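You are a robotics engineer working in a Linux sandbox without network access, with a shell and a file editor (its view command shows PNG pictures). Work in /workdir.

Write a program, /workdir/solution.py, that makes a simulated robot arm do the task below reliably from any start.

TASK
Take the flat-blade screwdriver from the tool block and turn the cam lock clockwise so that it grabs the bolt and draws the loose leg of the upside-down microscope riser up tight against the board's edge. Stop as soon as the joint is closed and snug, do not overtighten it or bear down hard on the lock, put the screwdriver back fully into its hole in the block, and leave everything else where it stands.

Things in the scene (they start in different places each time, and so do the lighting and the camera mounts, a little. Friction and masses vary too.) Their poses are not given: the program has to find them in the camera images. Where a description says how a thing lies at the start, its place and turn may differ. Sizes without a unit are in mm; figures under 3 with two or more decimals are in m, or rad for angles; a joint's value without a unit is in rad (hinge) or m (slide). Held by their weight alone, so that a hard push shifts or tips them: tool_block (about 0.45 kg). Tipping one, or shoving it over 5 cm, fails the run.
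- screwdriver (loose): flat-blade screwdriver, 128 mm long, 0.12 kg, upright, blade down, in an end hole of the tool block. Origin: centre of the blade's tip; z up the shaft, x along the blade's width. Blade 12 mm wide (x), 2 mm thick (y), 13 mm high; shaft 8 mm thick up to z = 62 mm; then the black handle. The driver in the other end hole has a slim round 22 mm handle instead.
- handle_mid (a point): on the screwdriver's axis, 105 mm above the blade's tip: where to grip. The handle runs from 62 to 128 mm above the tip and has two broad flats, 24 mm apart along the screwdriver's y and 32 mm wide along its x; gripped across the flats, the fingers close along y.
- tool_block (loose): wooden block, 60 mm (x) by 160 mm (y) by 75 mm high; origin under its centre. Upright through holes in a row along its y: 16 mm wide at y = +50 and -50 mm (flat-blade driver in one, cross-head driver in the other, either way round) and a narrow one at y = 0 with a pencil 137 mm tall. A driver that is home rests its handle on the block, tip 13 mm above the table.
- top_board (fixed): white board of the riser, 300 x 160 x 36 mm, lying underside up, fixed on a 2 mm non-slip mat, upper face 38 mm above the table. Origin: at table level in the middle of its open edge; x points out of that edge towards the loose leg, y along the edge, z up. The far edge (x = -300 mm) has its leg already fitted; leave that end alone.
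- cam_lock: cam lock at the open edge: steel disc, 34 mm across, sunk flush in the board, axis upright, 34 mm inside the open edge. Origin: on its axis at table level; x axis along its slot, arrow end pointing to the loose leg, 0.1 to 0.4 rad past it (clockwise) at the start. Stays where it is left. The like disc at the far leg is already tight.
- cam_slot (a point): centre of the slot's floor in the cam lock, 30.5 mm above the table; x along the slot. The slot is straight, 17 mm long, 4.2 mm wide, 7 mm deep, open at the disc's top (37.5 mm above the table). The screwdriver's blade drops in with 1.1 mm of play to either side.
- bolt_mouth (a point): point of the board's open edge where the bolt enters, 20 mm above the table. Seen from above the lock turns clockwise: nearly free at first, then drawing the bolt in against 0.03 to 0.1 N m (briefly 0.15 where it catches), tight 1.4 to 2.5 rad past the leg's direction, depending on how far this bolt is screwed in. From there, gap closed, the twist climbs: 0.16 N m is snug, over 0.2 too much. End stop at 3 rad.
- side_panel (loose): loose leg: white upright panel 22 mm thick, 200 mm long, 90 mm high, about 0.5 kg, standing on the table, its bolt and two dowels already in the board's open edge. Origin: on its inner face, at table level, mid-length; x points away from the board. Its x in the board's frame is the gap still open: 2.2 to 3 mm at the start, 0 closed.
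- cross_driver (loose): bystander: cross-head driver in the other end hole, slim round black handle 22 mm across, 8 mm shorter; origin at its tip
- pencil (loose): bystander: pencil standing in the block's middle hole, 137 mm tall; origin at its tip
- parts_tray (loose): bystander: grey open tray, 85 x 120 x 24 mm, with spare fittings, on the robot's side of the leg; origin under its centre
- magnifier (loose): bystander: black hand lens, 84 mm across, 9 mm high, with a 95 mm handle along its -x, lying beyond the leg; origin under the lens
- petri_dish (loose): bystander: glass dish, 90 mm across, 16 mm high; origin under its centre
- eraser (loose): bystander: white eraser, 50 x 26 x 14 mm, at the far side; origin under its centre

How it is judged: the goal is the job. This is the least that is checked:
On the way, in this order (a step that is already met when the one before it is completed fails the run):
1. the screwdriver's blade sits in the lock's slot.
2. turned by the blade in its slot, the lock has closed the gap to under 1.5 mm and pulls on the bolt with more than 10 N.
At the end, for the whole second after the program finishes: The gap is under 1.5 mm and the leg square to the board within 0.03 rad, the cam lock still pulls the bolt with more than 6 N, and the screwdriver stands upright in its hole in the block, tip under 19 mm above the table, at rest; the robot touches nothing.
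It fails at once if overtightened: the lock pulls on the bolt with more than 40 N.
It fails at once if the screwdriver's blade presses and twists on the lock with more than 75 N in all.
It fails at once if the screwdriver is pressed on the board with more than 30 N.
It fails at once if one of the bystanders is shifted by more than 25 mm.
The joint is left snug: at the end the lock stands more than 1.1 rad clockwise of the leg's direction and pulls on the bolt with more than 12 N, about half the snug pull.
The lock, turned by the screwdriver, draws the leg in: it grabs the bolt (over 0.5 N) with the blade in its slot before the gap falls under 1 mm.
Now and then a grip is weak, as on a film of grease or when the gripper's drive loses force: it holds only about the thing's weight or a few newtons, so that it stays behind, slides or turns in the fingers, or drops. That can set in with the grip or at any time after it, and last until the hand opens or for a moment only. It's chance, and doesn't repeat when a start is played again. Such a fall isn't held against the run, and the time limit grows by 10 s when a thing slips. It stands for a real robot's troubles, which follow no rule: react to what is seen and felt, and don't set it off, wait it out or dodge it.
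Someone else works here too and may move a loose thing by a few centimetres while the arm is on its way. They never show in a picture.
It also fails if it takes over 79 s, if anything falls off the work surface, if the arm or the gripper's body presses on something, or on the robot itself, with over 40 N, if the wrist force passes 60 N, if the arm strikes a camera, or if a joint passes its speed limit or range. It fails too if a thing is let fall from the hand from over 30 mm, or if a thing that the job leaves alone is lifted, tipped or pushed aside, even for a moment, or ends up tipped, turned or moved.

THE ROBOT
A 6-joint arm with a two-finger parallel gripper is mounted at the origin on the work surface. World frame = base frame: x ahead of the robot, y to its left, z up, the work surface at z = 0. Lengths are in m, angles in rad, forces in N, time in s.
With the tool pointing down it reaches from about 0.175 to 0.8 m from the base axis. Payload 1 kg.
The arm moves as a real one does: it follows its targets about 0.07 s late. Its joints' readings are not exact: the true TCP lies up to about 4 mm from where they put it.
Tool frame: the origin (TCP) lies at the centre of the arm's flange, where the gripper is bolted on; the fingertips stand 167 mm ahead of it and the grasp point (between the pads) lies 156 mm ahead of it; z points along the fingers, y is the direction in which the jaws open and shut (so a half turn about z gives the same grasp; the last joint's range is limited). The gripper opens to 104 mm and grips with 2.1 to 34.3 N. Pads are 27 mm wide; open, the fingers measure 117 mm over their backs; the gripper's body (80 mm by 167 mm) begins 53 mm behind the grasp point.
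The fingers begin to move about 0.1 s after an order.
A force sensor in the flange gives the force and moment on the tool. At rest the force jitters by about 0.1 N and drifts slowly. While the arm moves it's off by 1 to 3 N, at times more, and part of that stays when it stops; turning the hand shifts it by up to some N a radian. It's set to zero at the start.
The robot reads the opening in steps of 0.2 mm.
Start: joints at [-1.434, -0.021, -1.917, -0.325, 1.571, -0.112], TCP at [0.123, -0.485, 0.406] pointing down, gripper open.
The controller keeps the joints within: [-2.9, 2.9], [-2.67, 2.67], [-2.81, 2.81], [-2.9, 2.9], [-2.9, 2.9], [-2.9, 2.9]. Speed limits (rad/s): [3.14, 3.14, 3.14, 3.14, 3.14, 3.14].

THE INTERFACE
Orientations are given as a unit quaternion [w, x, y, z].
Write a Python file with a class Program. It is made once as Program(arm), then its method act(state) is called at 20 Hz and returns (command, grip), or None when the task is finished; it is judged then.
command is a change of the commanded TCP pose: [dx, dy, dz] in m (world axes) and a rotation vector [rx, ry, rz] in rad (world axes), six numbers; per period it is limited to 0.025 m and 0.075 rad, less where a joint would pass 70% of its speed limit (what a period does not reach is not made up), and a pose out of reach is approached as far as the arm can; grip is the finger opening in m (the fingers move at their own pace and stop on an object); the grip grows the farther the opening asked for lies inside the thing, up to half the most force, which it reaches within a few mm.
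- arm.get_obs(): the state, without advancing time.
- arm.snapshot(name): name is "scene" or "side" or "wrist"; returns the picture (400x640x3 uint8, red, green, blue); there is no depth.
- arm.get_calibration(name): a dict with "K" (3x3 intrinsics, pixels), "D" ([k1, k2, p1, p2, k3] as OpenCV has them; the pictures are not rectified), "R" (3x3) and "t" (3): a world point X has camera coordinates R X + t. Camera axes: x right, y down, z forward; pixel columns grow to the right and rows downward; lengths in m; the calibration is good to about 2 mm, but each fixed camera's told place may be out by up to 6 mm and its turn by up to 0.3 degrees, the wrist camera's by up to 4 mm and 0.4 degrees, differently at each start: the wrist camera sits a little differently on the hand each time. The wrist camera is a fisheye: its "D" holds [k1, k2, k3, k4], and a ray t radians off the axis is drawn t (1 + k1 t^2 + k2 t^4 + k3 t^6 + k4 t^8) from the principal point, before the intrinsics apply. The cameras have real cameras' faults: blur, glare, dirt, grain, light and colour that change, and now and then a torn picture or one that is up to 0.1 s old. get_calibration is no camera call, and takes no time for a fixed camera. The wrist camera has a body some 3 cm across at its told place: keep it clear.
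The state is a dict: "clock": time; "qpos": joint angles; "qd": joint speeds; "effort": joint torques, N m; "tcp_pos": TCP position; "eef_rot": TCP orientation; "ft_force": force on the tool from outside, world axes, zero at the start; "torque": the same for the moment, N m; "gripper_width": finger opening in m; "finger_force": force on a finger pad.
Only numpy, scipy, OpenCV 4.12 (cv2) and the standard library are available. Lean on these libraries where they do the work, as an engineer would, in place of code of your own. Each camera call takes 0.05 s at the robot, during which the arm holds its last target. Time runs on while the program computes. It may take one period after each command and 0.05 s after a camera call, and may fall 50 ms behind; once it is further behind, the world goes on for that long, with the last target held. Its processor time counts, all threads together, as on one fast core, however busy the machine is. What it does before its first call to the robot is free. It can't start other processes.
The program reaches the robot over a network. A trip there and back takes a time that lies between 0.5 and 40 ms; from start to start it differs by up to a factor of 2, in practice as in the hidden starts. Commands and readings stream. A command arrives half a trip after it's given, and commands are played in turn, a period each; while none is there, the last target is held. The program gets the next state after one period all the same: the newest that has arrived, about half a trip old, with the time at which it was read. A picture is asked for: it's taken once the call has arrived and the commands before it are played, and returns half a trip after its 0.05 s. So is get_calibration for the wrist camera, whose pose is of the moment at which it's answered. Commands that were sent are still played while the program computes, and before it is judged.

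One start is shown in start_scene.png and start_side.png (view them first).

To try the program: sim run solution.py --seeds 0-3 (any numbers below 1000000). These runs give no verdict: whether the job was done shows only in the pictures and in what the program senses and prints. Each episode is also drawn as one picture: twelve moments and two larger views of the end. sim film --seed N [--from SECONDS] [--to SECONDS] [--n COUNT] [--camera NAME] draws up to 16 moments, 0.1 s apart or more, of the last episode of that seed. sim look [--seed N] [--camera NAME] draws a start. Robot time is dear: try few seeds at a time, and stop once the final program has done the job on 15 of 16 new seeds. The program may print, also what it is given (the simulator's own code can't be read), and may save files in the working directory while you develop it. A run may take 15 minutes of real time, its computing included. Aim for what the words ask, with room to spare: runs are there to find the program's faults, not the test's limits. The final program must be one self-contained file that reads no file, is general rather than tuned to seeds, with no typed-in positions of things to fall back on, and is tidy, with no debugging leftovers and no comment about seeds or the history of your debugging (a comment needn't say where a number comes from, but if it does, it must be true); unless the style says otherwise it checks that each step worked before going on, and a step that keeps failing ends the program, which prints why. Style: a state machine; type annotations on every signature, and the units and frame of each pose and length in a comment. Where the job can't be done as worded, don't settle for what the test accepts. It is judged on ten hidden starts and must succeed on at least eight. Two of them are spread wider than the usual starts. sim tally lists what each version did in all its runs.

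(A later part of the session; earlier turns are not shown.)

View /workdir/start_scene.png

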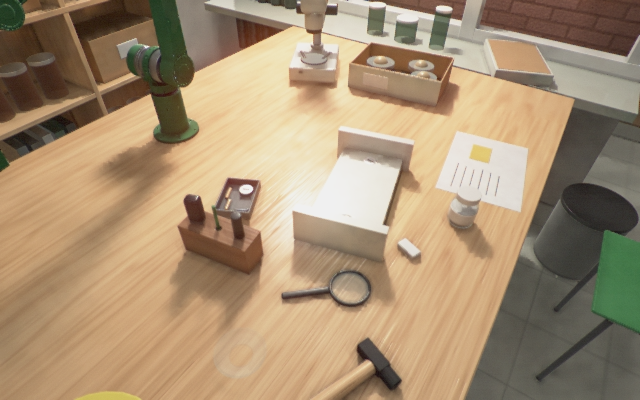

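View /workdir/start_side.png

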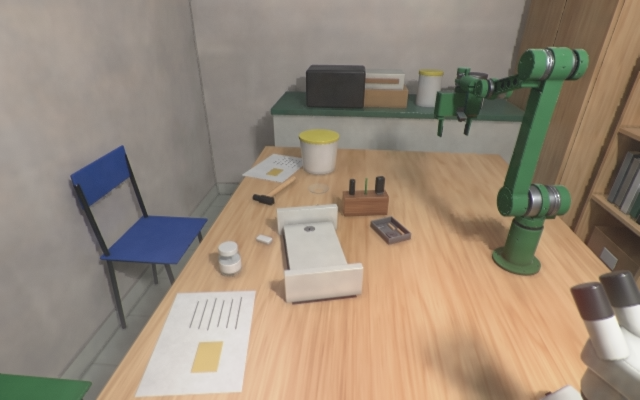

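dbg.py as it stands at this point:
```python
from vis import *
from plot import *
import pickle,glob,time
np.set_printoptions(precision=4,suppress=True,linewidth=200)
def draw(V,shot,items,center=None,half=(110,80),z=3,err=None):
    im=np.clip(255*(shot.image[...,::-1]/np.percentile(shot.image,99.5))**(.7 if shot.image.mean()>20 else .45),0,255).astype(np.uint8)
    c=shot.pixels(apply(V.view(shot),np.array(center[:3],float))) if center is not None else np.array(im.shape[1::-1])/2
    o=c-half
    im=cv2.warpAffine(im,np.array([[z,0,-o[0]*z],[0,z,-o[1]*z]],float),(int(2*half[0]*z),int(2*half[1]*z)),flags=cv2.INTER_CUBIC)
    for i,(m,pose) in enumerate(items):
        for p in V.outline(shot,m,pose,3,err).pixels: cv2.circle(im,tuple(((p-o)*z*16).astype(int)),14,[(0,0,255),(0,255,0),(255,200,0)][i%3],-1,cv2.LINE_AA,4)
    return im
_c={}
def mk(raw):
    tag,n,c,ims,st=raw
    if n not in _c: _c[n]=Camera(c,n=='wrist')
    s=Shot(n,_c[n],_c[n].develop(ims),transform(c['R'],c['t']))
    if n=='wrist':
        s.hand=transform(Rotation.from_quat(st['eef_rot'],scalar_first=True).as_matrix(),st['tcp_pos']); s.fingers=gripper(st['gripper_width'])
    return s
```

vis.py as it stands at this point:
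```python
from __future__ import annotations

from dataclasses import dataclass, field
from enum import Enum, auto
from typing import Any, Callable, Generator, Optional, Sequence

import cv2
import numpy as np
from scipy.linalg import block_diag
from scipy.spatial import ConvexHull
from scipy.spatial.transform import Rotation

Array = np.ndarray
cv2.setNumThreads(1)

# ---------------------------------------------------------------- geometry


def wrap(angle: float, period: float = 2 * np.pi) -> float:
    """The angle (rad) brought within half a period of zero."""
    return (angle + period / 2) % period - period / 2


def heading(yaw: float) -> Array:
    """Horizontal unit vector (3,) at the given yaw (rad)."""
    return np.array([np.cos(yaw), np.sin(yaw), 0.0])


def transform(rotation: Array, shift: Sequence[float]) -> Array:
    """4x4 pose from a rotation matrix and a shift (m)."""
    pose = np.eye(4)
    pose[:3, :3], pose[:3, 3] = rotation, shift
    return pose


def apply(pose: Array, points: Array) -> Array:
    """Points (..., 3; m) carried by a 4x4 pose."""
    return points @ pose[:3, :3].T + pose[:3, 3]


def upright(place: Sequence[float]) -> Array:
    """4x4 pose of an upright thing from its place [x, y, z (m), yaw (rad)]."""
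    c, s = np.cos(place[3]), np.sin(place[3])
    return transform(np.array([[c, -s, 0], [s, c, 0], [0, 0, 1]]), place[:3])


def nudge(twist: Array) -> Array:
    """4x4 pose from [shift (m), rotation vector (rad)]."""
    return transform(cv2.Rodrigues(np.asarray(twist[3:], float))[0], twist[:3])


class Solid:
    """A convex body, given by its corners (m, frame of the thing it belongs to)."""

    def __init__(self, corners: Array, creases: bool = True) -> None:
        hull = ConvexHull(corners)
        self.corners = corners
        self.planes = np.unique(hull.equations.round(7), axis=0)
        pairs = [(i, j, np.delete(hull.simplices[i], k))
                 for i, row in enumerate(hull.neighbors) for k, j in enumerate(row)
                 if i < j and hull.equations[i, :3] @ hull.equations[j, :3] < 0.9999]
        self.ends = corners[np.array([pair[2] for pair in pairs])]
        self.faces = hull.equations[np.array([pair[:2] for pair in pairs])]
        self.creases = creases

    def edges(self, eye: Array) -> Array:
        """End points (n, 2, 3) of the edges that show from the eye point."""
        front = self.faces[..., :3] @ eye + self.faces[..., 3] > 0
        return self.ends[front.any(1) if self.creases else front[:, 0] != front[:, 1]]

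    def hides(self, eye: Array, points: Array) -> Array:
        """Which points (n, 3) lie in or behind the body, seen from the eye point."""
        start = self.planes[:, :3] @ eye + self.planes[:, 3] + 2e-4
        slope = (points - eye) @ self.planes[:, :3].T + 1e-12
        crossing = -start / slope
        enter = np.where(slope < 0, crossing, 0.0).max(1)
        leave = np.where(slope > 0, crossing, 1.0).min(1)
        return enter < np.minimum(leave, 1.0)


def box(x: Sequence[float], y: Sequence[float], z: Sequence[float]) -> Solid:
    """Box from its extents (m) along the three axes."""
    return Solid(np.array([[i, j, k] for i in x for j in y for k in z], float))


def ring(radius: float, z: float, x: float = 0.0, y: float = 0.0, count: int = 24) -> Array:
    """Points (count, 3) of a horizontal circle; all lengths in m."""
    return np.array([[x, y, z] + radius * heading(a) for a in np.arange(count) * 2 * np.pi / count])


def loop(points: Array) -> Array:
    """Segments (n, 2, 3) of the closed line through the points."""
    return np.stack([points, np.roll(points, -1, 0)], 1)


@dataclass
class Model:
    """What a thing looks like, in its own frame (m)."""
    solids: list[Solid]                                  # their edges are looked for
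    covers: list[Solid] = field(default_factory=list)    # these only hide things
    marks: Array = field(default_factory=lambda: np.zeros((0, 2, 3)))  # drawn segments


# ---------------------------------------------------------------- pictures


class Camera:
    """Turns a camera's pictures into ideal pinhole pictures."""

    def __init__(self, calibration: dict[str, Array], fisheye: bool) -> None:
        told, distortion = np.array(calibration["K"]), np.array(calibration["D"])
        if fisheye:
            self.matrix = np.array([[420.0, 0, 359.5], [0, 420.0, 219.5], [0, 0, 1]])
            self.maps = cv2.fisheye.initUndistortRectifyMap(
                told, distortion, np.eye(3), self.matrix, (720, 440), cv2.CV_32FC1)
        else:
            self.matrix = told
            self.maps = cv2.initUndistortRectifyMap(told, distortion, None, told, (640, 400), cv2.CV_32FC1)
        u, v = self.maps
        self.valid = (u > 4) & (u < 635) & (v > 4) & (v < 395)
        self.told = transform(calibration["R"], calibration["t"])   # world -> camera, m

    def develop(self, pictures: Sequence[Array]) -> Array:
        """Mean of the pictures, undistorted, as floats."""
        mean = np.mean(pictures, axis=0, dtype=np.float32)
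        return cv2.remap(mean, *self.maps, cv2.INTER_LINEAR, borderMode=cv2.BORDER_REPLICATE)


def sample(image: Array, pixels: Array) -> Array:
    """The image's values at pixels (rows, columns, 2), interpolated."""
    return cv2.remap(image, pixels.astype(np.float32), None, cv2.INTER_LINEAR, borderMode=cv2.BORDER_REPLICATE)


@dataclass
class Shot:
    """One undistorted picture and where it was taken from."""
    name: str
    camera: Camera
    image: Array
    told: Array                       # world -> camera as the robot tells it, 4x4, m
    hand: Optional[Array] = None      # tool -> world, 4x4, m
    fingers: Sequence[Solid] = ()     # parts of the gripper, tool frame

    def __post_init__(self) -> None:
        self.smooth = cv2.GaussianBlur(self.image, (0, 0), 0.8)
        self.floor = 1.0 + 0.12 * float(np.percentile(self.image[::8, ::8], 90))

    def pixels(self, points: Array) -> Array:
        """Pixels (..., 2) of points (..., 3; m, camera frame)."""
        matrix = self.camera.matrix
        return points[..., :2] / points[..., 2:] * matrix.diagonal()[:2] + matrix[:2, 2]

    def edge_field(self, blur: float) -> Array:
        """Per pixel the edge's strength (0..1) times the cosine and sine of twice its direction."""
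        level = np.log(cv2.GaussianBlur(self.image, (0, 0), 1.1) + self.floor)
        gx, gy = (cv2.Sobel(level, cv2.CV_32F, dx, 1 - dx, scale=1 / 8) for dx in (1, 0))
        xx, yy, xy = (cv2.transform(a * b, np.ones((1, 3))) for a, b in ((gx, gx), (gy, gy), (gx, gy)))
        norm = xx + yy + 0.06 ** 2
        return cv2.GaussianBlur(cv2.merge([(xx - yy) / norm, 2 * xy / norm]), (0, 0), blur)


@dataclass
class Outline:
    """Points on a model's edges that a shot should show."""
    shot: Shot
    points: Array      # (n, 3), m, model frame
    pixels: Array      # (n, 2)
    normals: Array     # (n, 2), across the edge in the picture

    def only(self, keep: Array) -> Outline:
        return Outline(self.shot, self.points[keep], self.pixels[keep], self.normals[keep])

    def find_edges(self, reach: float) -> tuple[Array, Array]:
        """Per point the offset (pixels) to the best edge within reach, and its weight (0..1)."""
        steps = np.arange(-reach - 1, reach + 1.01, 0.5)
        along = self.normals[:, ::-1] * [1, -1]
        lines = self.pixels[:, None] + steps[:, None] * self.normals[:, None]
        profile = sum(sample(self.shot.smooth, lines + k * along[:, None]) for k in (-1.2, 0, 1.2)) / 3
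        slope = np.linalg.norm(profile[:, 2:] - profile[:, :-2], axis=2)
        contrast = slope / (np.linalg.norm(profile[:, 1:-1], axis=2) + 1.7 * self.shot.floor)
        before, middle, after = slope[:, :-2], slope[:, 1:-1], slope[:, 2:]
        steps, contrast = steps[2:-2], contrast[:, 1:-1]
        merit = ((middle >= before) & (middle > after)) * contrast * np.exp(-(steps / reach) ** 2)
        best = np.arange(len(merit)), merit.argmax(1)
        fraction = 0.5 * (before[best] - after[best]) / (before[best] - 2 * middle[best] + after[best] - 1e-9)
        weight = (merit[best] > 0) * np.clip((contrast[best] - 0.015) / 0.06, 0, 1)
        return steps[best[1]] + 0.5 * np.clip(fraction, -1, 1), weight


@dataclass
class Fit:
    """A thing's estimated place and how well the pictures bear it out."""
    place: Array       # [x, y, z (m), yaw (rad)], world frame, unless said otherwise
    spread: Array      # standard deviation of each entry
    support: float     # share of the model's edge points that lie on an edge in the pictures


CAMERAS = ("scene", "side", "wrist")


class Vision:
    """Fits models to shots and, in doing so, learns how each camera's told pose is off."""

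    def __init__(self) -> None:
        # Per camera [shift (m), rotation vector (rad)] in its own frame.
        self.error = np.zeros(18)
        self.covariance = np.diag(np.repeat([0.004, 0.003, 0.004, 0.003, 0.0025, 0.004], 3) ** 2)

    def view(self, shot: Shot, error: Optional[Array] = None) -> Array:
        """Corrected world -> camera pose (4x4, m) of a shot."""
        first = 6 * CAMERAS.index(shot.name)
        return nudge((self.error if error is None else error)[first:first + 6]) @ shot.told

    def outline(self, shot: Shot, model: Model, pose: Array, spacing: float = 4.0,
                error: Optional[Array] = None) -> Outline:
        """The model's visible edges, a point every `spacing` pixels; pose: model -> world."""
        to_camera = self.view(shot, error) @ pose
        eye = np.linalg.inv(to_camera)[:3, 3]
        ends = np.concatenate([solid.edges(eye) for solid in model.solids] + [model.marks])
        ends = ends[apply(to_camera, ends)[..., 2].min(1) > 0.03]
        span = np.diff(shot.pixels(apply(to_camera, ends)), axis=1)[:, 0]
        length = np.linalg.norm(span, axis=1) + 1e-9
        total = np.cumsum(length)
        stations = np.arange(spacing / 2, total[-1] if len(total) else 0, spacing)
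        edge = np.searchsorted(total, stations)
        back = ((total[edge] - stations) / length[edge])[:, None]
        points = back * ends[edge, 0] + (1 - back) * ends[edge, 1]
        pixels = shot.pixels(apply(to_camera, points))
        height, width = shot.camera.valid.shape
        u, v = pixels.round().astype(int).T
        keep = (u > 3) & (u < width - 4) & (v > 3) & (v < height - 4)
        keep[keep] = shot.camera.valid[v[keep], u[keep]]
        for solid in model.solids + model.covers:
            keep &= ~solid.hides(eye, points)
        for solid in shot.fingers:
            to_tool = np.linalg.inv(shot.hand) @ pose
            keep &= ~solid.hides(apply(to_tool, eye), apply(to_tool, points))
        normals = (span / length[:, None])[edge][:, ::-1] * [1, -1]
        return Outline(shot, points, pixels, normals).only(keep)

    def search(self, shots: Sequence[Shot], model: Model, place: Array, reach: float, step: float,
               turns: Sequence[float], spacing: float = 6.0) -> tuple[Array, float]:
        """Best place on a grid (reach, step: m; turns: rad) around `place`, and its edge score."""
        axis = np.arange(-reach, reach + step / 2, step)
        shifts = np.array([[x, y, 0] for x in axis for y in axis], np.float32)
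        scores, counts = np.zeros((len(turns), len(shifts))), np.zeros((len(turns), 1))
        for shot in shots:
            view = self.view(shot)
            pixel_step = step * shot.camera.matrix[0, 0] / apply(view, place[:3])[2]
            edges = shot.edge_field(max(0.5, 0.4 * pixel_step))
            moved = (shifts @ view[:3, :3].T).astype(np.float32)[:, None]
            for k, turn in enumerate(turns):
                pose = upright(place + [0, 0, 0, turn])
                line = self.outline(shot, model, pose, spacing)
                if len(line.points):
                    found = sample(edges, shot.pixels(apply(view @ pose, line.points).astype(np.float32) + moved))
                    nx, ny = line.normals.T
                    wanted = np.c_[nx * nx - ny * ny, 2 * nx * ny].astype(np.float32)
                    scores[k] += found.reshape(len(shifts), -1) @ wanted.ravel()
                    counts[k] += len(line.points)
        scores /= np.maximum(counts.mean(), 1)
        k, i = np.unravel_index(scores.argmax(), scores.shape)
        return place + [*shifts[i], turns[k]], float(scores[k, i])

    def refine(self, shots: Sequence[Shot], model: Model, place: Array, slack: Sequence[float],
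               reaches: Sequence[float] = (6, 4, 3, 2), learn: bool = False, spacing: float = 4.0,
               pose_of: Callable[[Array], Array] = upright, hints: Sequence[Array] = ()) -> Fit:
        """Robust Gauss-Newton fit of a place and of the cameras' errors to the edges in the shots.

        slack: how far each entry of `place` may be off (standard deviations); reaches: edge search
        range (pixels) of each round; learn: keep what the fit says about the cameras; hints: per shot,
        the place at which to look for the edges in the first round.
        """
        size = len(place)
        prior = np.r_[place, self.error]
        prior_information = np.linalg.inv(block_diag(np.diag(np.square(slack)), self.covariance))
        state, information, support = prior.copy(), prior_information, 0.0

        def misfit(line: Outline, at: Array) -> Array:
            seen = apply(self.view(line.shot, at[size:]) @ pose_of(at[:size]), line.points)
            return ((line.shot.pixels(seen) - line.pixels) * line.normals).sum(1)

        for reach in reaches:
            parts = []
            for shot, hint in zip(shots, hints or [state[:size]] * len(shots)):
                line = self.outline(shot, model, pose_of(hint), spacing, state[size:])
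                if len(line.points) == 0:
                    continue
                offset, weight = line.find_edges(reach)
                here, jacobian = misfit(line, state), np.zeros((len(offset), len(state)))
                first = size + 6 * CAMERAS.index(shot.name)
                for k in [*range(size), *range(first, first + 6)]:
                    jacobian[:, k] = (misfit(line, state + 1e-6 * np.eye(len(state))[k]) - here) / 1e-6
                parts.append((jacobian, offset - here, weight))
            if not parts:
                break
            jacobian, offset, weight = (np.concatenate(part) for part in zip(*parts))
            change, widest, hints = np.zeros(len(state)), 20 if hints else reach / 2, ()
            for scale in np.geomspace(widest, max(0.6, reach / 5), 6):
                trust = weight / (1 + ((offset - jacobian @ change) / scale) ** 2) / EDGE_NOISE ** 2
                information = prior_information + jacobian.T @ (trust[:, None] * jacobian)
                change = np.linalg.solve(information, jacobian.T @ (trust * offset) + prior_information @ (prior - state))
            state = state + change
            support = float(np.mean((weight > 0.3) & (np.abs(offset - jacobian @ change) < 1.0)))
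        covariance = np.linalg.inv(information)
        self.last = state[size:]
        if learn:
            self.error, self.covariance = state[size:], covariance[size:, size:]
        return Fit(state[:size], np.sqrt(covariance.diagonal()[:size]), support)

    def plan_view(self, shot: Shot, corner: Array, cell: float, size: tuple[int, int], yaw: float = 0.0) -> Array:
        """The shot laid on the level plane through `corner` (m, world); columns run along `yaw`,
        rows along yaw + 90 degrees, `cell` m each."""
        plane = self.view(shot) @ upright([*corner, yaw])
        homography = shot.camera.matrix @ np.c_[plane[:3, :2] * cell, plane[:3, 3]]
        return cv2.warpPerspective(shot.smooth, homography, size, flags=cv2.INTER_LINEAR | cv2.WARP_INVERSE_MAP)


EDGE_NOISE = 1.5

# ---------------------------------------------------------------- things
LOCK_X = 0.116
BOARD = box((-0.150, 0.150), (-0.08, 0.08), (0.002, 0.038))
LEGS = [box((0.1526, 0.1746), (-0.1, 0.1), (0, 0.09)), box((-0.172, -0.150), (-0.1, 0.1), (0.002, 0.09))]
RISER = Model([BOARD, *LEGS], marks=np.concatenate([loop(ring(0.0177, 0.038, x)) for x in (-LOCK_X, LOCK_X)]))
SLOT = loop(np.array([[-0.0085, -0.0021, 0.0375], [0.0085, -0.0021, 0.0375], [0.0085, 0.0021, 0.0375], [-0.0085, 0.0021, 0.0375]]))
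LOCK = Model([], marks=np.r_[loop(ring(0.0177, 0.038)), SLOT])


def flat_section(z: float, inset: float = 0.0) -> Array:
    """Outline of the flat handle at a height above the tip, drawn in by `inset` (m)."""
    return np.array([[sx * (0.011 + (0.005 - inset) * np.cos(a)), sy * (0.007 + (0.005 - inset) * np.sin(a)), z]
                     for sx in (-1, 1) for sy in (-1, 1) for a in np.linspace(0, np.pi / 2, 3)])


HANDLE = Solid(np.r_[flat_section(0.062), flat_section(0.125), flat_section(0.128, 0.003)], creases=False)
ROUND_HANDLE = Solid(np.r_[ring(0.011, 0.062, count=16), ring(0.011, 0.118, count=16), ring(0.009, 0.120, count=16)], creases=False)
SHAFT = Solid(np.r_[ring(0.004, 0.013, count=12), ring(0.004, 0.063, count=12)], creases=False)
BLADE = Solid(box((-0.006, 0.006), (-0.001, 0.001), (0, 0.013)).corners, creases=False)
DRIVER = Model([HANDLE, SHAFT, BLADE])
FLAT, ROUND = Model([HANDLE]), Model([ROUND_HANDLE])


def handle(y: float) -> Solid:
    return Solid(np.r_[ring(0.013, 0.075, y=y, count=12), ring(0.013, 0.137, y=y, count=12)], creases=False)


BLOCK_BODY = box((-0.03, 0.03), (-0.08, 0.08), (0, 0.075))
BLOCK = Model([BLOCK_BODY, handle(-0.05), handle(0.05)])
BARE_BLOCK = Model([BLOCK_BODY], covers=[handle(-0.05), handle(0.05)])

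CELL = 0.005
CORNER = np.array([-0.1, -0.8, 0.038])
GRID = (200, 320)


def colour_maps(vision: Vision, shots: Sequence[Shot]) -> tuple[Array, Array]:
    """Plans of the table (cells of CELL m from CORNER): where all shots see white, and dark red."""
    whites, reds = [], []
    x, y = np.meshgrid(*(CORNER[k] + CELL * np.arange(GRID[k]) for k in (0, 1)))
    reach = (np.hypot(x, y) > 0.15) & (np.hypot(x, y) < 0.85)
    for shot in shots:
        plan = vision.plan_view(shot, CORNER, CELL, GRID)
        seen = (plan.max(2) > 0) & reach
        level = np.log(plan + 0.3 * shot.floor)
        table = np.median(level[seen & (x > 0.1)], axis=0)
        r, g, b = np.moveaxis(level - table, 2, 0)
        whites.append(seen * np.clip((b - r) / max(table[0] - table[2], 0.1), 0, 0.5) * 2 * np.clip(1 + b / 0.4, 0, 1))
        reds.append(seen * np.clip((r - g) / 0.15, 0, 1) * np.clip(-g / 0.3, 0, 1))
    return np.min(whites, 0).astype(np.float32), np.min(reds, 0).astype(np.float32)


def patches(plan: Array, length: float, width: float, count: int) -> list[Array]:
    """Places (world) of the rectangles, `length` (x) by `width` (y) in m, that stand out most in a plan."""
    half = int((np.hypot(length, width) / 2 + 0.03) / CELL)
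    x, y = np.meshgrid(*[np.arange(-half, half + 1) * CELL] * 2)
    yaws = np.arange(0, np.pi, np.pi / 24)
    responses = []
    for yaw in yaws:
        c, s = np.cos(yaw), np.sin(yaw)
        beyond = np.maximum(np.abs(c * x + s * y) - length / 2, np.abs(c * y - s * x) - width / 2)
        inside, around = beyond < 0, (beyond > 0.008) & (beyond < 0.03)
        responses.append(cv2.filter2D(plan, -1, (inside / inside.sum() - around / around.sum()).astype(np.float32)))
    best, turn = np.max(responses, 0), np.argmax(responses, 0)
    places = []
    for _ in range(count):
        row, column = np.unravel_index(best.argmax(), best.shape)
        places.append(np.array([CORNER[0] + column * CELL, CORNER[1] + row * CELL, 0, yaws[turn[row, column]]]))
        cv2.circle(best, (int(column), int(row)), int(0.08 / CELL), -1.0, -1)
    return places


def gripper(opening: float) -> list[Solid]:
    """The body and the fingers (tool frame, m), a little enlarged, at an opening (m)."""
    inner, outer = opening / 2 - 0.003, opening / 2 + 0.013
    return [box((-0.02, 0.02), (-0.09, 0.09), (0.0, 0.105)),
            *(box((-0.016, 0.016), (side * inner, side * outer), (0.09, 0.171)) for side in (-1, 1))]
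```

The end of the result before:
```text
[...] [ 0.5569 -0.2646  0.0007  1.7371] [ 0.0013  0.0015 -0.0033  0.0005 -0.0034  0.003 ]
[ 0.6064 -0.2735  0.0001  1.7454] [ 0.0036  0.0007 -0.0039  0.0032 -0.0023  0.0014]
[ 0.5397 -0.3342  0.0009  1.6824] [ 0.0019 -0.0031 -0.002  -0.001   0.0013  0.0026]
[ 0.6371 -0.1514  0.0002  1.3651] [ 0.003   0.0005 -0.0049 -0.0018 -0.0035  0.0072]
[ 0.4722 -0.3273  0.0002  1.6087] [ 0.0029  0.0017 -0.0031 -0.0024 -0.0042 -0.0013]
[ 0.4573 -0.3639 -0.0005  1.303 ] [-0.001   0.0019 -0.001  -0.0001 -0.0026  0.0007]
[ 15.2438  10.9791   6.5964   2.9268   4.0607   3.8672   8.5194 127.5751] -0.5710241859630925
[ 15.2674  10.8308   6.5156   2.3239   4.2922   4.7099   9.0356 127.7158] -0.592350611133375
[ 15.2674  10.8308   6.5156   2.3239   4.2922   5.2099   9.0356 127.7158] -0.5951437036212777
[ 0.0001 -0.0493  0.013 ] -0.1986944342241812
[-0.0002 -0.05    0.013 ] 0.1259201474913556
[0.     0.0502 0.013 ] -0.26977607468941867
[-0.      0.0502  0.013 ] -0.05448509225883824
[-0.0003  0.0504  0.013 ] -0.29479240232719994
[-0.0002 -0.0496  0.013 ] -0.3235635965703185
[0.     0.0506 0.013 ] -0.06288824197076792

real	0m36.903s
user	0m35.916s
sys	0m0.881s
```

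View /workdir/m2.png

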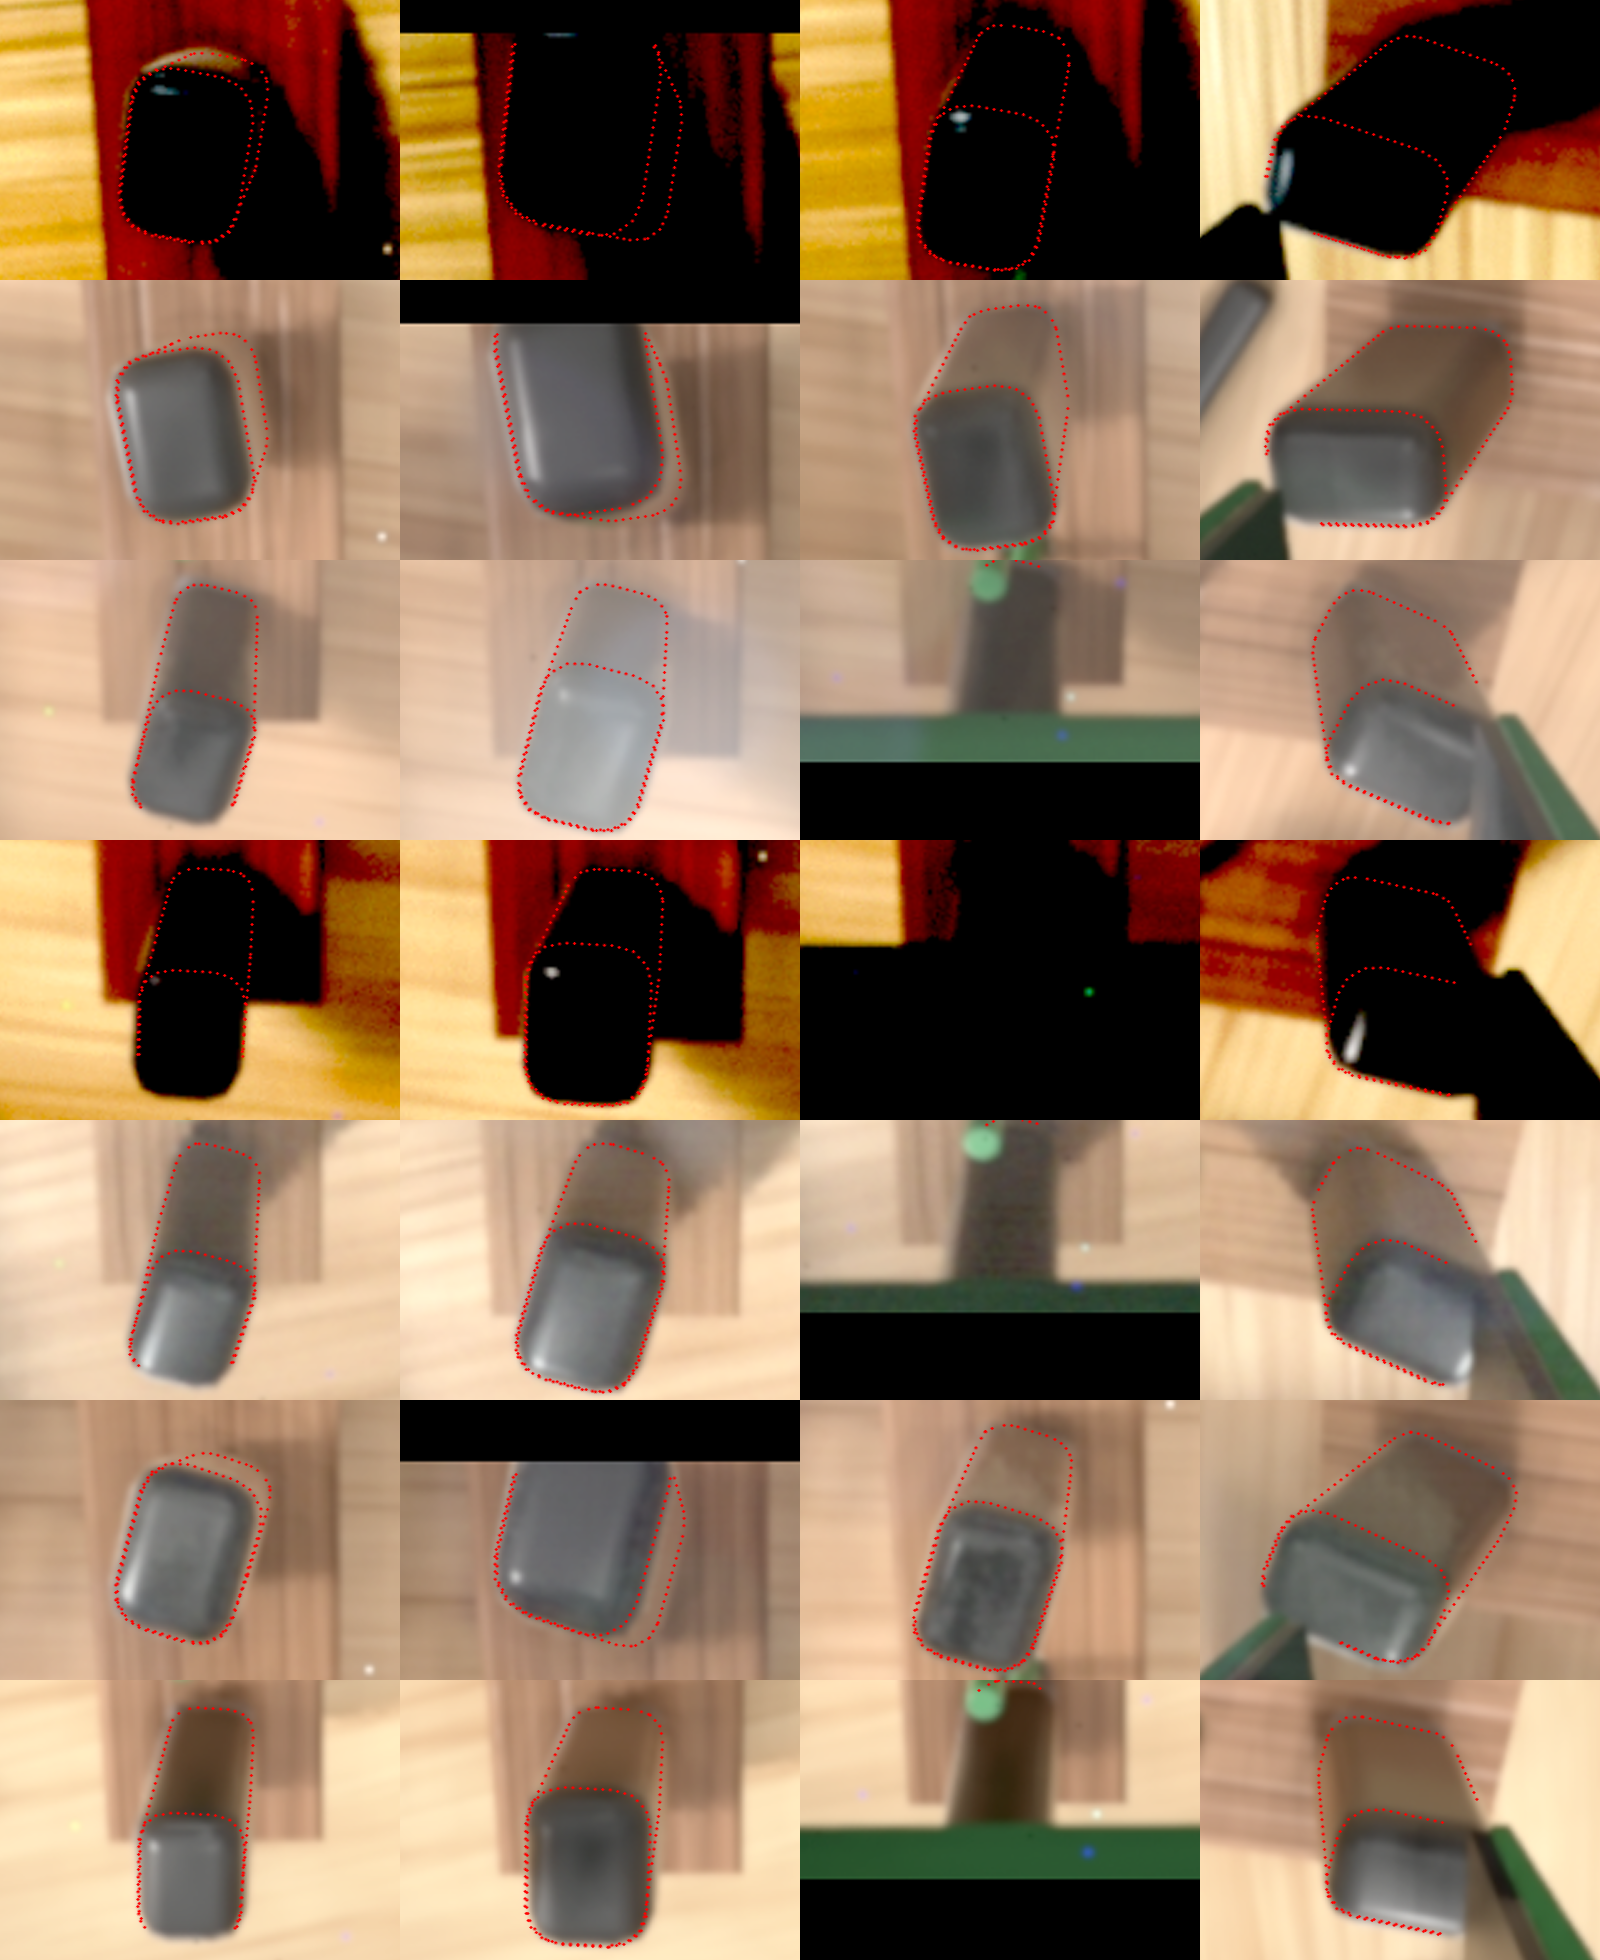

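```bash
cd /workdir; cat > t5.py <<'E'
from dbg import *
P=[[] for _ in range(6)]
for f in sorted(glob.glob('d/c_*')):
    raw,L,fr,fb=pickle.load(open(f,'rb'))
    g=lambda k:np.array([s[k] for s in L]); t=g('clock')
    R=Rotation.from_quat(g('eef_rot'),scalar_first=True).as_matrix(); yaw=np.unwrap(np.arctan2(R[:,1,0],R[:,0,0]))
    tz=g('torque')[:,2]; m=(t>raw[2][4]['clock']-.3)&(t<raw[4][4]['clock'])
    P[0].append((yaw,tz))
    o=[]
    for d in (1,2,3):
        c=np.polyfit(yaw[m],tz[m],d); r=tz-np.polyval(c,yaw); o.append(round(r[m].std(),4))
        if d==1: P[1].append((t,r))
        if d==2: P[2].append((t,r)); o.append(c)
    print(o)
    P[3].append((yaw,g('ft_force')[:,0])); P[4].append((t,g('ft_force')[:,2]))
    tip=g('tcp_pos')+R[:,:,2]*.261; P[5].append((t[m],(tip-tip[m][-1])[m,1]*1e3))
cv2.imwrite('m.png',grid([panel(p,n,750,320) for p,n in zip(P,['tz/yaw','res1','res2','fx/yaw','fz','tip y'])],2))
E
python3 t5.py
```

View /workdir/m.png

```text
[np.float64(0.0275), np.float64(0.0089), array([-0.0307,  0.063 ,  0.125 ]), np.float64(0.0078)]
[np.float64(0.0449), np.float64(0.0081), array([ 0.0522, -0.0037, -0.0931]), np.float64(0.0081)]
[np.float64(0.016), np.float64(0.0095), array([-0.0152, -0.045 , -0.0312]), np.float64(0.0079)]
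[np.float64(0.0157), np.float64(0.0154), array([-0.0041,  0.1126,  0.1593]), np.float64(0.0109)]
[np.float64(0.0299), np.float64(0.0187), array([-0.0276, -0.1435, -0.1368]), np.float64(0.01)]
[np.float64(0.017), np.float64(0.0092), array([0.0169, 0.0732, 0.0746]), np.float64(0.0072)]
[np.float64(0.0243), np.float64(0.009), array([-0.0266,  0.0265,  0.0917]), np.float64(0.0087)]
```

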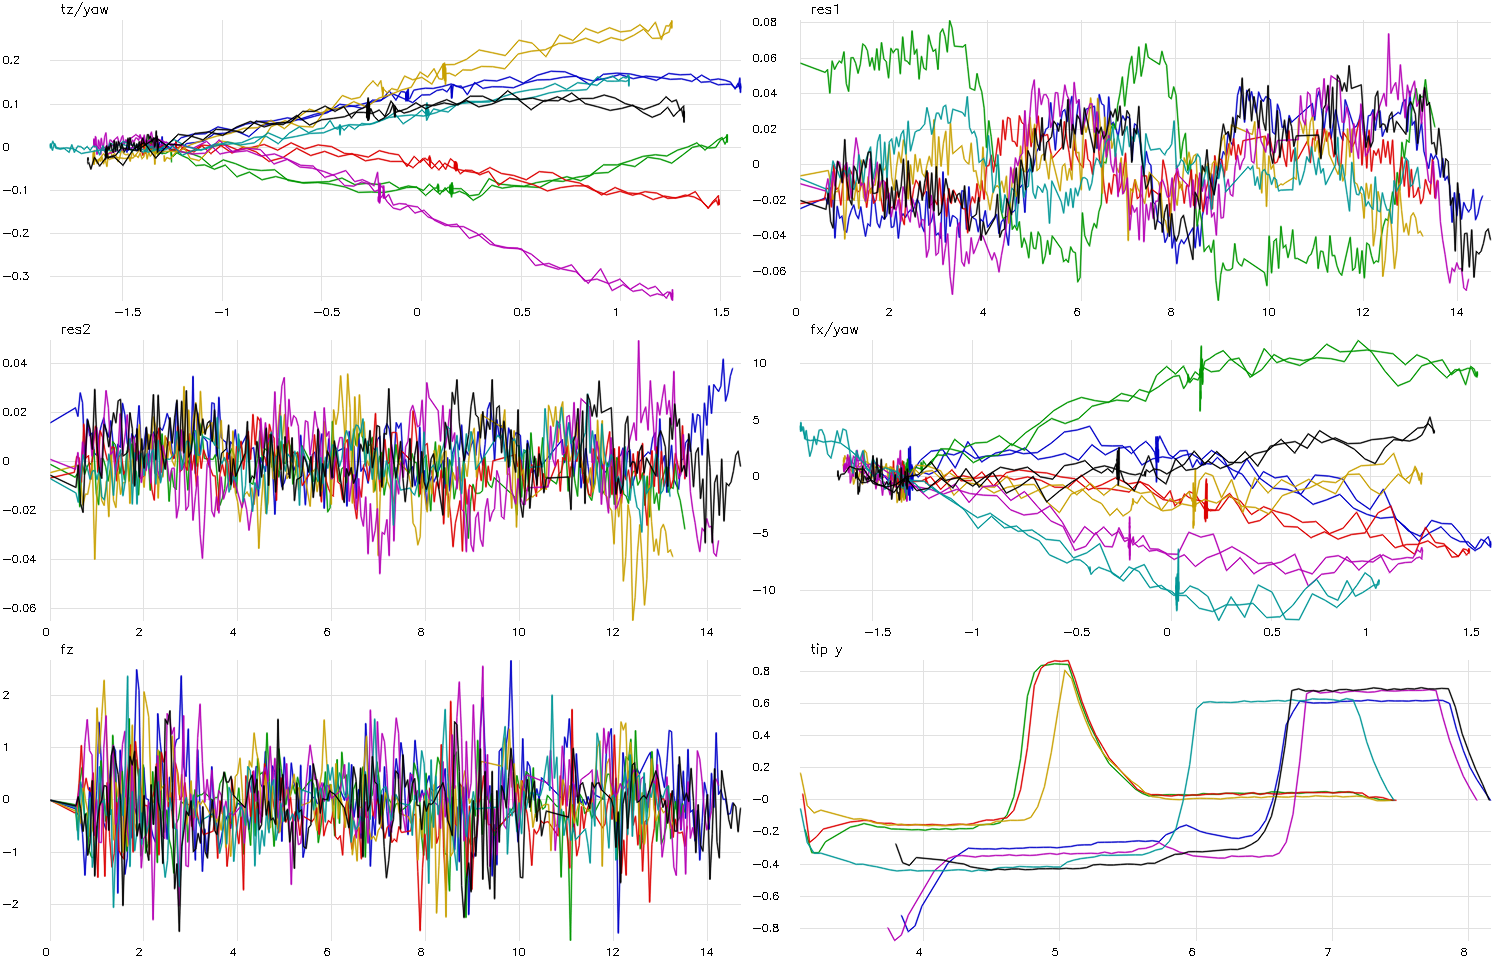

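```bash
cd /workdir; python3 - <<'E'
s=open('vis.py').read()
i=s.index("def flat_section"); j=s.index("ROUND_HANDLE")
s=s[:i]+'''def flat_section(z: float, inset: float = 0.0) -> Array:
    """Outline (16, 3) of the flat handle at z above the tip, drawn in by `inset`; all in m."""
    return np.array([[sx * 0.009, sy * 0.0047, z] + (0.0066 - inset) * heading((k + step / 3) * np.pi / 2)
                     for k, (sx, sy) in enumerate([(1, 1), (-1, 1), (-1, -1), (1, -1)]) for step in range(4)])


HANDLE = Solid(np.r_[flat_section(0.062, 0.005), flat_section(0.071), flat_section(0.1235),
                     flat_section(0.128, 0.0025)], creases=False)
SHOULDER = loop(flat_section(0.1235, -0.0001))
'''+s[j:]
s=s.replace("DRIVER = Model([HANDLE, SHAFT, BLADE])","DRIVER = Model([HANDLE, SHAFT, BLADE], marks=SHOULDER)")
s=s.replace("FLAT, ROUND = Model([HANDLE]), Model([ROUND_HANDLE])","FLAT = Model([HANDLE], marks=SHOULDER)\nROUND = Model([ROUND_HANDLE], marks=loop(ring(0.0111, 0.118, count=16)))")
s=s.replace("box((-0.02, 0.02), (-0.09, 0.09), (0.0, 0.105))","box((-0.02, 0.02), (-0.09, 0.09), (0.0, 0.095))")
open('vis.py','w').write(s)
E
cat > x2.py <<'E'

import pickle,time
np.set_printoptions(precision=4,suppress=True,linewidth=200)
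def down(y): return Rotation.from_euler('z',y)*Rotation.from_euler('x',np.pi)
class Program:
    def __init__(s,arm):
        s.arm=arm; s.g=s.run(); s.log=[]; s.raw=[]; s.grip=0.104; s.V=Vision(); s.ph='start'; s.info={}
    def act(s,st):
        s.st=st; R=Rotation.from_quat(st['eef_rot'],scalar_first=True).as_matrix(); y=np.arctan2(R[1,0],R[0,0])
        if not s.log: s.p=st['tcp_pos']+[0,0,.0009]; s.yaw=y
        s.myaw=s.yaw+wrap(y-s.yaw)
        s.log.append(dict(st,ph=s.ph,yaw=s.myaw,cmd=np.r_[s.p,s.yaw],w=np.r_[st['ft_force'],st['torque']]))
        c=next(s.g,None)
        if c is None: pickle.dump((s.raw,s.log,s.info),open(f'd/e_{s.key}.pkl','wb'))
        return c
    def to(s,pn,yn):
        c=np.r_[pn-s.p,0,0,yn-s.yaw]; s.p=np.array(pn);s.yaw=yn
        yield c,s.grip
    def wait(s,n):
        for i in range(n): yield np.zeros(6),s.grip
    def move(s,p,yaw,v=0.35,settle=7):
        p0=s.p.copy();y0=s.yaw; n=int(np.ceil(20*max(0.4,1.5*np.linalg.norm(p-p0)/v,1.5*abs(yaw-y0)/1.4)))
        for i in range(1,n+1):
            u=i/n;u=u*u*(3-2*u); yield from s.to(p0+u*(np.array(p)-p0),y0+u*(yaw-y0))
        yield from s.wait(settle)
    def snap(s,n):
        ims=[s.arm.snapshot(n) for _ in range(2)]; c=s.arm.get_calibration(n); st=s.arm.get_obs()
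        s.raw.append((s.ph,n,c,ims,st))
        if n not in s.cams: s.cams[n]=Camera(c,n=='wrist')
        sh=Shot(n,s.cams[n],s.cams[n].develop(ims),transform(c['R'],c['t']))
        if n=='wrist': sh.hand=transform(Rotation.from_quat(st['eef_rot'],scalar_first=True).as_matrix(),st['tcp_pos']); sh.fingers=gripper(st['gripper_width'])
        return sh
    def all(s): return [s.snap(n) for n in CAMERAS]
    def down_to(s,z,v,F):
        f0=np.mean([l['w'][2] for l in s.log[-5:]])
        while s.p[2]>z:
            yield from s.to(s.p-[0,0,v/20],s.yaw)
            if np.mean([l['w'][2] for l in s.log[-2:]])-f0>F: print(s.ph,'contact',s.st['tcp_pos'][2]-.261); return True
        return False
    def run(s):
        s.cams={}; V=s.V
        shots=[s.snap(n) for n in ('scene','side')]
        w,r=colour_maps(V,shots)
        R=[V.search(shots,RISER,p,0.032,0.004,np.arange(-.15,.16,.03),8) for p in patches(w,0.34,0.17,2)]
        B=[V.search(shots,BLOCK,p,0.02,0.004,np.arange(-.3,.31,.06)) for p in patches(r,0.06,0.16,2)]
        fr=V.refine(shots,RISER,max(R,key=lambda a:a[1])[0],[.01,.01,1e-4,.05]).place
        fb=V.refine(shots,BLOCK,max(B,key=lambda a:a[1])[0],[.01,.01,1e-4,.1]).place
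        s.key=f'{fb[0]:.2f}_{fb[1]:.2f}'; print(s.key)
        if heading(fr[3])@(fb-fr)[:3]<0: fr[3]=wrap(fr[3]+np.pi)
        lock=fr[:3]+0.116*heading(fr[3]); W=[]; s.ph='survey'
        for k in range(3):
            yield from s.move(lock+[0,0,.33],fr[3]+.2+k*1.4); W.append(s.snap('wrist'))
        H=[V.search([x],RISER,fr,0.026,0.002,[-.02,0,.02],8)[0] for x in W]
        fit=V.refine(W+shots,RISER,np.mean(H,0),[.004,.004,.002,.02],learn=True,spacing=5,hints=H+[fr,fr],reaches=(4,4,3,2))
        lock=fit.place+[*(.116*heading(fit.place[3])),0]
        p,sc=V.search(W,LOCK,lock,0.001,0.001,np.arange(-np.pi/2,np.pi/2,.08),2)
        lock=V.refine(W,LOCK,p,[.002,.002,.0005,.1],(3,2,2),True,1.5).place; leg=fit.place[3]
        print('lock',lock,lock[3]-leg,V.error[12:])
        fb=V.refine(shots,BARE_BLOCK,fb,[.005,.005,.001,.05]).place
        def ends(B,blk):
            c=[]
            for e in (-1,1):
                h=np.r_[apply(upright(blk),np.array([0,e*.05,.013])),wrap(blk[3]+np.pi/2,np.pi)]
                a=V.search(B,FLAT,h,0.002,0.001,np.arange(-np.pi/2,np.pi/2,.13),3); b=V.search(B,ROUND,h,0.002,0.001,[0],3)
                c.append((a[1]-b[1],a[0],h))
            c.sort(key=lambda x:-x[0]); print('ends',c[0][0],c[1][0]); return c[0][1],c[0][2]
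        _,h=ends(shots,fb); s.ph='block'
        yield from s.move(np.r_[h[:2],.34],h[3]+1.3); B=[s.snap('wrist')]
        yield from s.move(np.r_[h[:2],.33],h[3]); B+=s.all()
        p,sc=V.search(B,BARE_BLOCK,fb,0.012,0.002,np.arange(-.06,.07,.02))
        f2=V.refine(B,BARE_BLOCK,p,[.004,.004,.002,.03],learn=True); print('block',f2.place-fb,f2.support)
        d,h=ends(B,f2.place); fh=V.refine(B,FLAT,d,[.001,.001,.001,.1],(3,2,2),spacing=2); d=fh.place; print('driver',d,d-h,fh.support)
        s.info=dict(V=(V.error,V.covariance),lock=lock,leg=leg,block=f2.place,d=d,riser=fit.place)
        s.ph='grasp'; s.grip=0.05; gy=wrap(d[3],np.pi)
        yield from s.move(np.r_[d[:2],.32],gy,settle=2)
        yield from s.move(np.r_[d[:2],.274],gy,v=.1); s.all()
        s.grip=0.012; yield from s.wait(16); print('grip',s.st['gripper_width'],s.st['finger_force']); s.all(); home=s.p.copy()
        s.ph='lift'
        yield from s.move(s.p+[0,0,.03],gy,v=.1); s.all()
        yield from s.move(np.r_[s.p[:2],.385],gy,v=.2); s.all()
        s.ph='carry'; y0=lock[3]+np.pi
        yield from s.move(np.r_[lock[:2],.385],y0,settle=0)
        yield from s.move(np.r_[lock[:2],.261+.045],y0,v=.15,settle=12); s.all()
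        s.ph='insert'
        yield from s.down_to(.261+.025,.006,4)
        yield from s.move(s.p+[0,0,.0015],y0); s.all()
        s.ph='turn'
        A=lambda y:np.c_[np.ones_like(y),np.sin(y),np.cos(y),y]
        fl=[l for l in s.log if l['ph'] in('survey','block','carry')]
        C=np.linalg.lstsq(A(np.array([l['yaw'] for l in fl])),np.array([l['w'] for l in fl]),rcond=None)[0]; s.info['C']=C
        T=[]
        while leg+np.pi-s.yaw<2.8:
            a=leg+np.pi-s.myaw
            yield from s.to(s.p,s.yaw-(.3 if a<1.3 else .15)/20)
            T.append((s.log[-1]['w']-A(np.array([s.myaw]))@C)[0,5])
            if np.mean(T[-4:])>(.165 if a>1.35 else .19): break
        print('stop',a,np.mean(T[-4:])); s.ph='hold'; yield from s.wait(12); s.all()
        s.ph='back'; yield from s.move(s.p,s.yaw+.12)
        s.ph='out'; yield from s.move(s.p+[0,0,.015],s.yaw,v=.05); s.all()
        yield from s.move(np.r_[s.p[:2],.385],s.yaw,v=.2,settle=0)
        s.ph='return'; yield from s.move(np.r_[home[:2],.385],gy,settle=0)
        yield from s.move(np.r_[home[:2],.261+.085],gy,v=.15,settle=10); s.all()
        s.ph='stow'; c=yield from s.down_to(.261+.065,.015,4)
        if c: return
        c=yield from s.down_to(.261+.02,.05,5)
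        if c: return
        yield from s.down_to(.261+.008,.008,3)
        yield from s.wait(4); s.grip=.05; yield from s.wait(12)
        yield from s.move(s.p+[0,0,.07],gy,v=.15); s.all()
E
cat vis.py x2.py > p4.py; time sim run p4.py --seeds 0,1,2,5
```

```text
seed 0: ran (38.58 s, 0.92 s of it while the program computed)
  peaks (forces smoothed over 0.04 s; joint_speed as a share of its limit): {'wrist_N': 7.05, 'joint_speed': 0.44}
  printed:
    0.47_-0.33
    lock [ 0.5115 -0.094   0.002  -2.215 ] -0.3532527571444799 [ 0.0028  0.0013 -0.0038 -0.0041 -0.0041 -0.0015]
    ends 0.15540739495994882 -0.2349699507505103
    block [ 0.0013 -0.0007 -0.0003  0.0145] 0.5343228200371057
    ends 0.2509873189557262 -0.12506434123764348
    driver [ 0.5213 -0.3254  0.0115 -0.2768] [-0.0012  0.     -0.0014 -0.3158] 0.5963636363636363
    grip 0.02387 17.137901186943054
    insert contact 0.02996722665381296
    stop 1.6762934684750785 0.16670644962035824
    stow contact 0.07406238762178152
seed 1: ran (51.85 s, 1.08 s of it while the program computed)
  peaks (forces smoothed over 0.04 s; joint_speed as a share of its limit): {'wrist_N': 7.85, 'joint_speed': 0.44}
  printed:
    0.44_-0.22
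    lock [ 0.4447  0.175   0.0007 -1.4969] -0.19754071401664164 [-0.0013  0.0025 -0.0044 -0.0019 -0.0016 -0.0024]
    ends 0.09777342212810669 -0.30610512641438264
    block [ 0.0007 -0.0007 -0.0017  0.0058] 0.5973534971644613
    ends 0.23189154755137587 -0.06040325227885876
    driver [ 0.4886 -0.2233  0.0113 -0.2263] [-0.0006 -0.0002  0.001  -0.158 ] 0.4484629294755877
    grip 0.02387 17.138975858688354
    insert contact 0.030137174572095415
    stop 2.4974075744825726 0.16919934169118697
    stow contact 0.013018337582761608
seed 2: ran (51.74 s, 1.17 s of it while the program computed)
  peaks (forces smoothed over 0.04 s; joint_speed as a share of its limit): {'wrist_N': 6.9, 'joint_speed': 0.47}
  printed:
    0.53_-0.33
    lock [ 0.4695  0.1126  0.0007 -2.0462] -0.228457829676046 [ 0.003   0.0022 -0.0024 -0.0023 -0.0024  0.0014]
    ends 0.17265759320236884 -0.33091458524158557
    block [ 0.0009 -0.0021  0.0006  0.0035] 0.5217391304347826
    ends 0.31906543324127545 -0.3350037799161883
    driver [ 0.4808 -0.3438  0.0122  0.1309] [-0.0006 -0.0001 -0.001  -0.0104] 0.6090909090909091
    grip 0.02387 17.14311718940735
    insert contact 0.029972256894746585
    stop 2.3694550685882865 0.16710997139561776
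    stow contact 0.013038158809906664
seed 5: ran (45.25 s, 0.7 s of it while the program computed)
  peaks (forces smoothed over 0.04 s; joint_speed as a share of its limit): {'wrist_N': 7.76, 'joint_speed': 0.44}
  printed:
    0.54_-0.34
    lock [ 0.481  -0.0764  0.0003 -1.715 ] -0.06378887501307706 [ 0.0028 -0.0033 -0.0038 -0.0042 -0.0021  0.0024]
    ends 0.149677348291767 -0.3269228377403357
    block [-0.0007 -0.0005 -0.0002  0.0006] 0.5694444444444444
    ends 0.38774583357496134 -0.24876040352543144
    driver [ 0.4891 -0.3398  0.0113  0.0171] [-0.0008  0.0001 -0.001  -0.0922] 0.5890909090909091
    grip 0.02387 17.12491750717163
    insert contact 0.02997617686884846
    stop 1.8454218547471073 0.16654548246676548
    stow contact 0.012916187599922413
seed 0 drawn, picture: /workdir/pics/film_35_0.png
seed 1 drawn, picture: /workdir/pics/film_35_1.png
seed 2 drawn, picture: /workdir/pics/film_35_2.png
seed 5 drawn, picture: /workdir/pics/film_35_5.png
4 run

real	2m47.067s
user	0m0.058s
sys	0m0.016s
```

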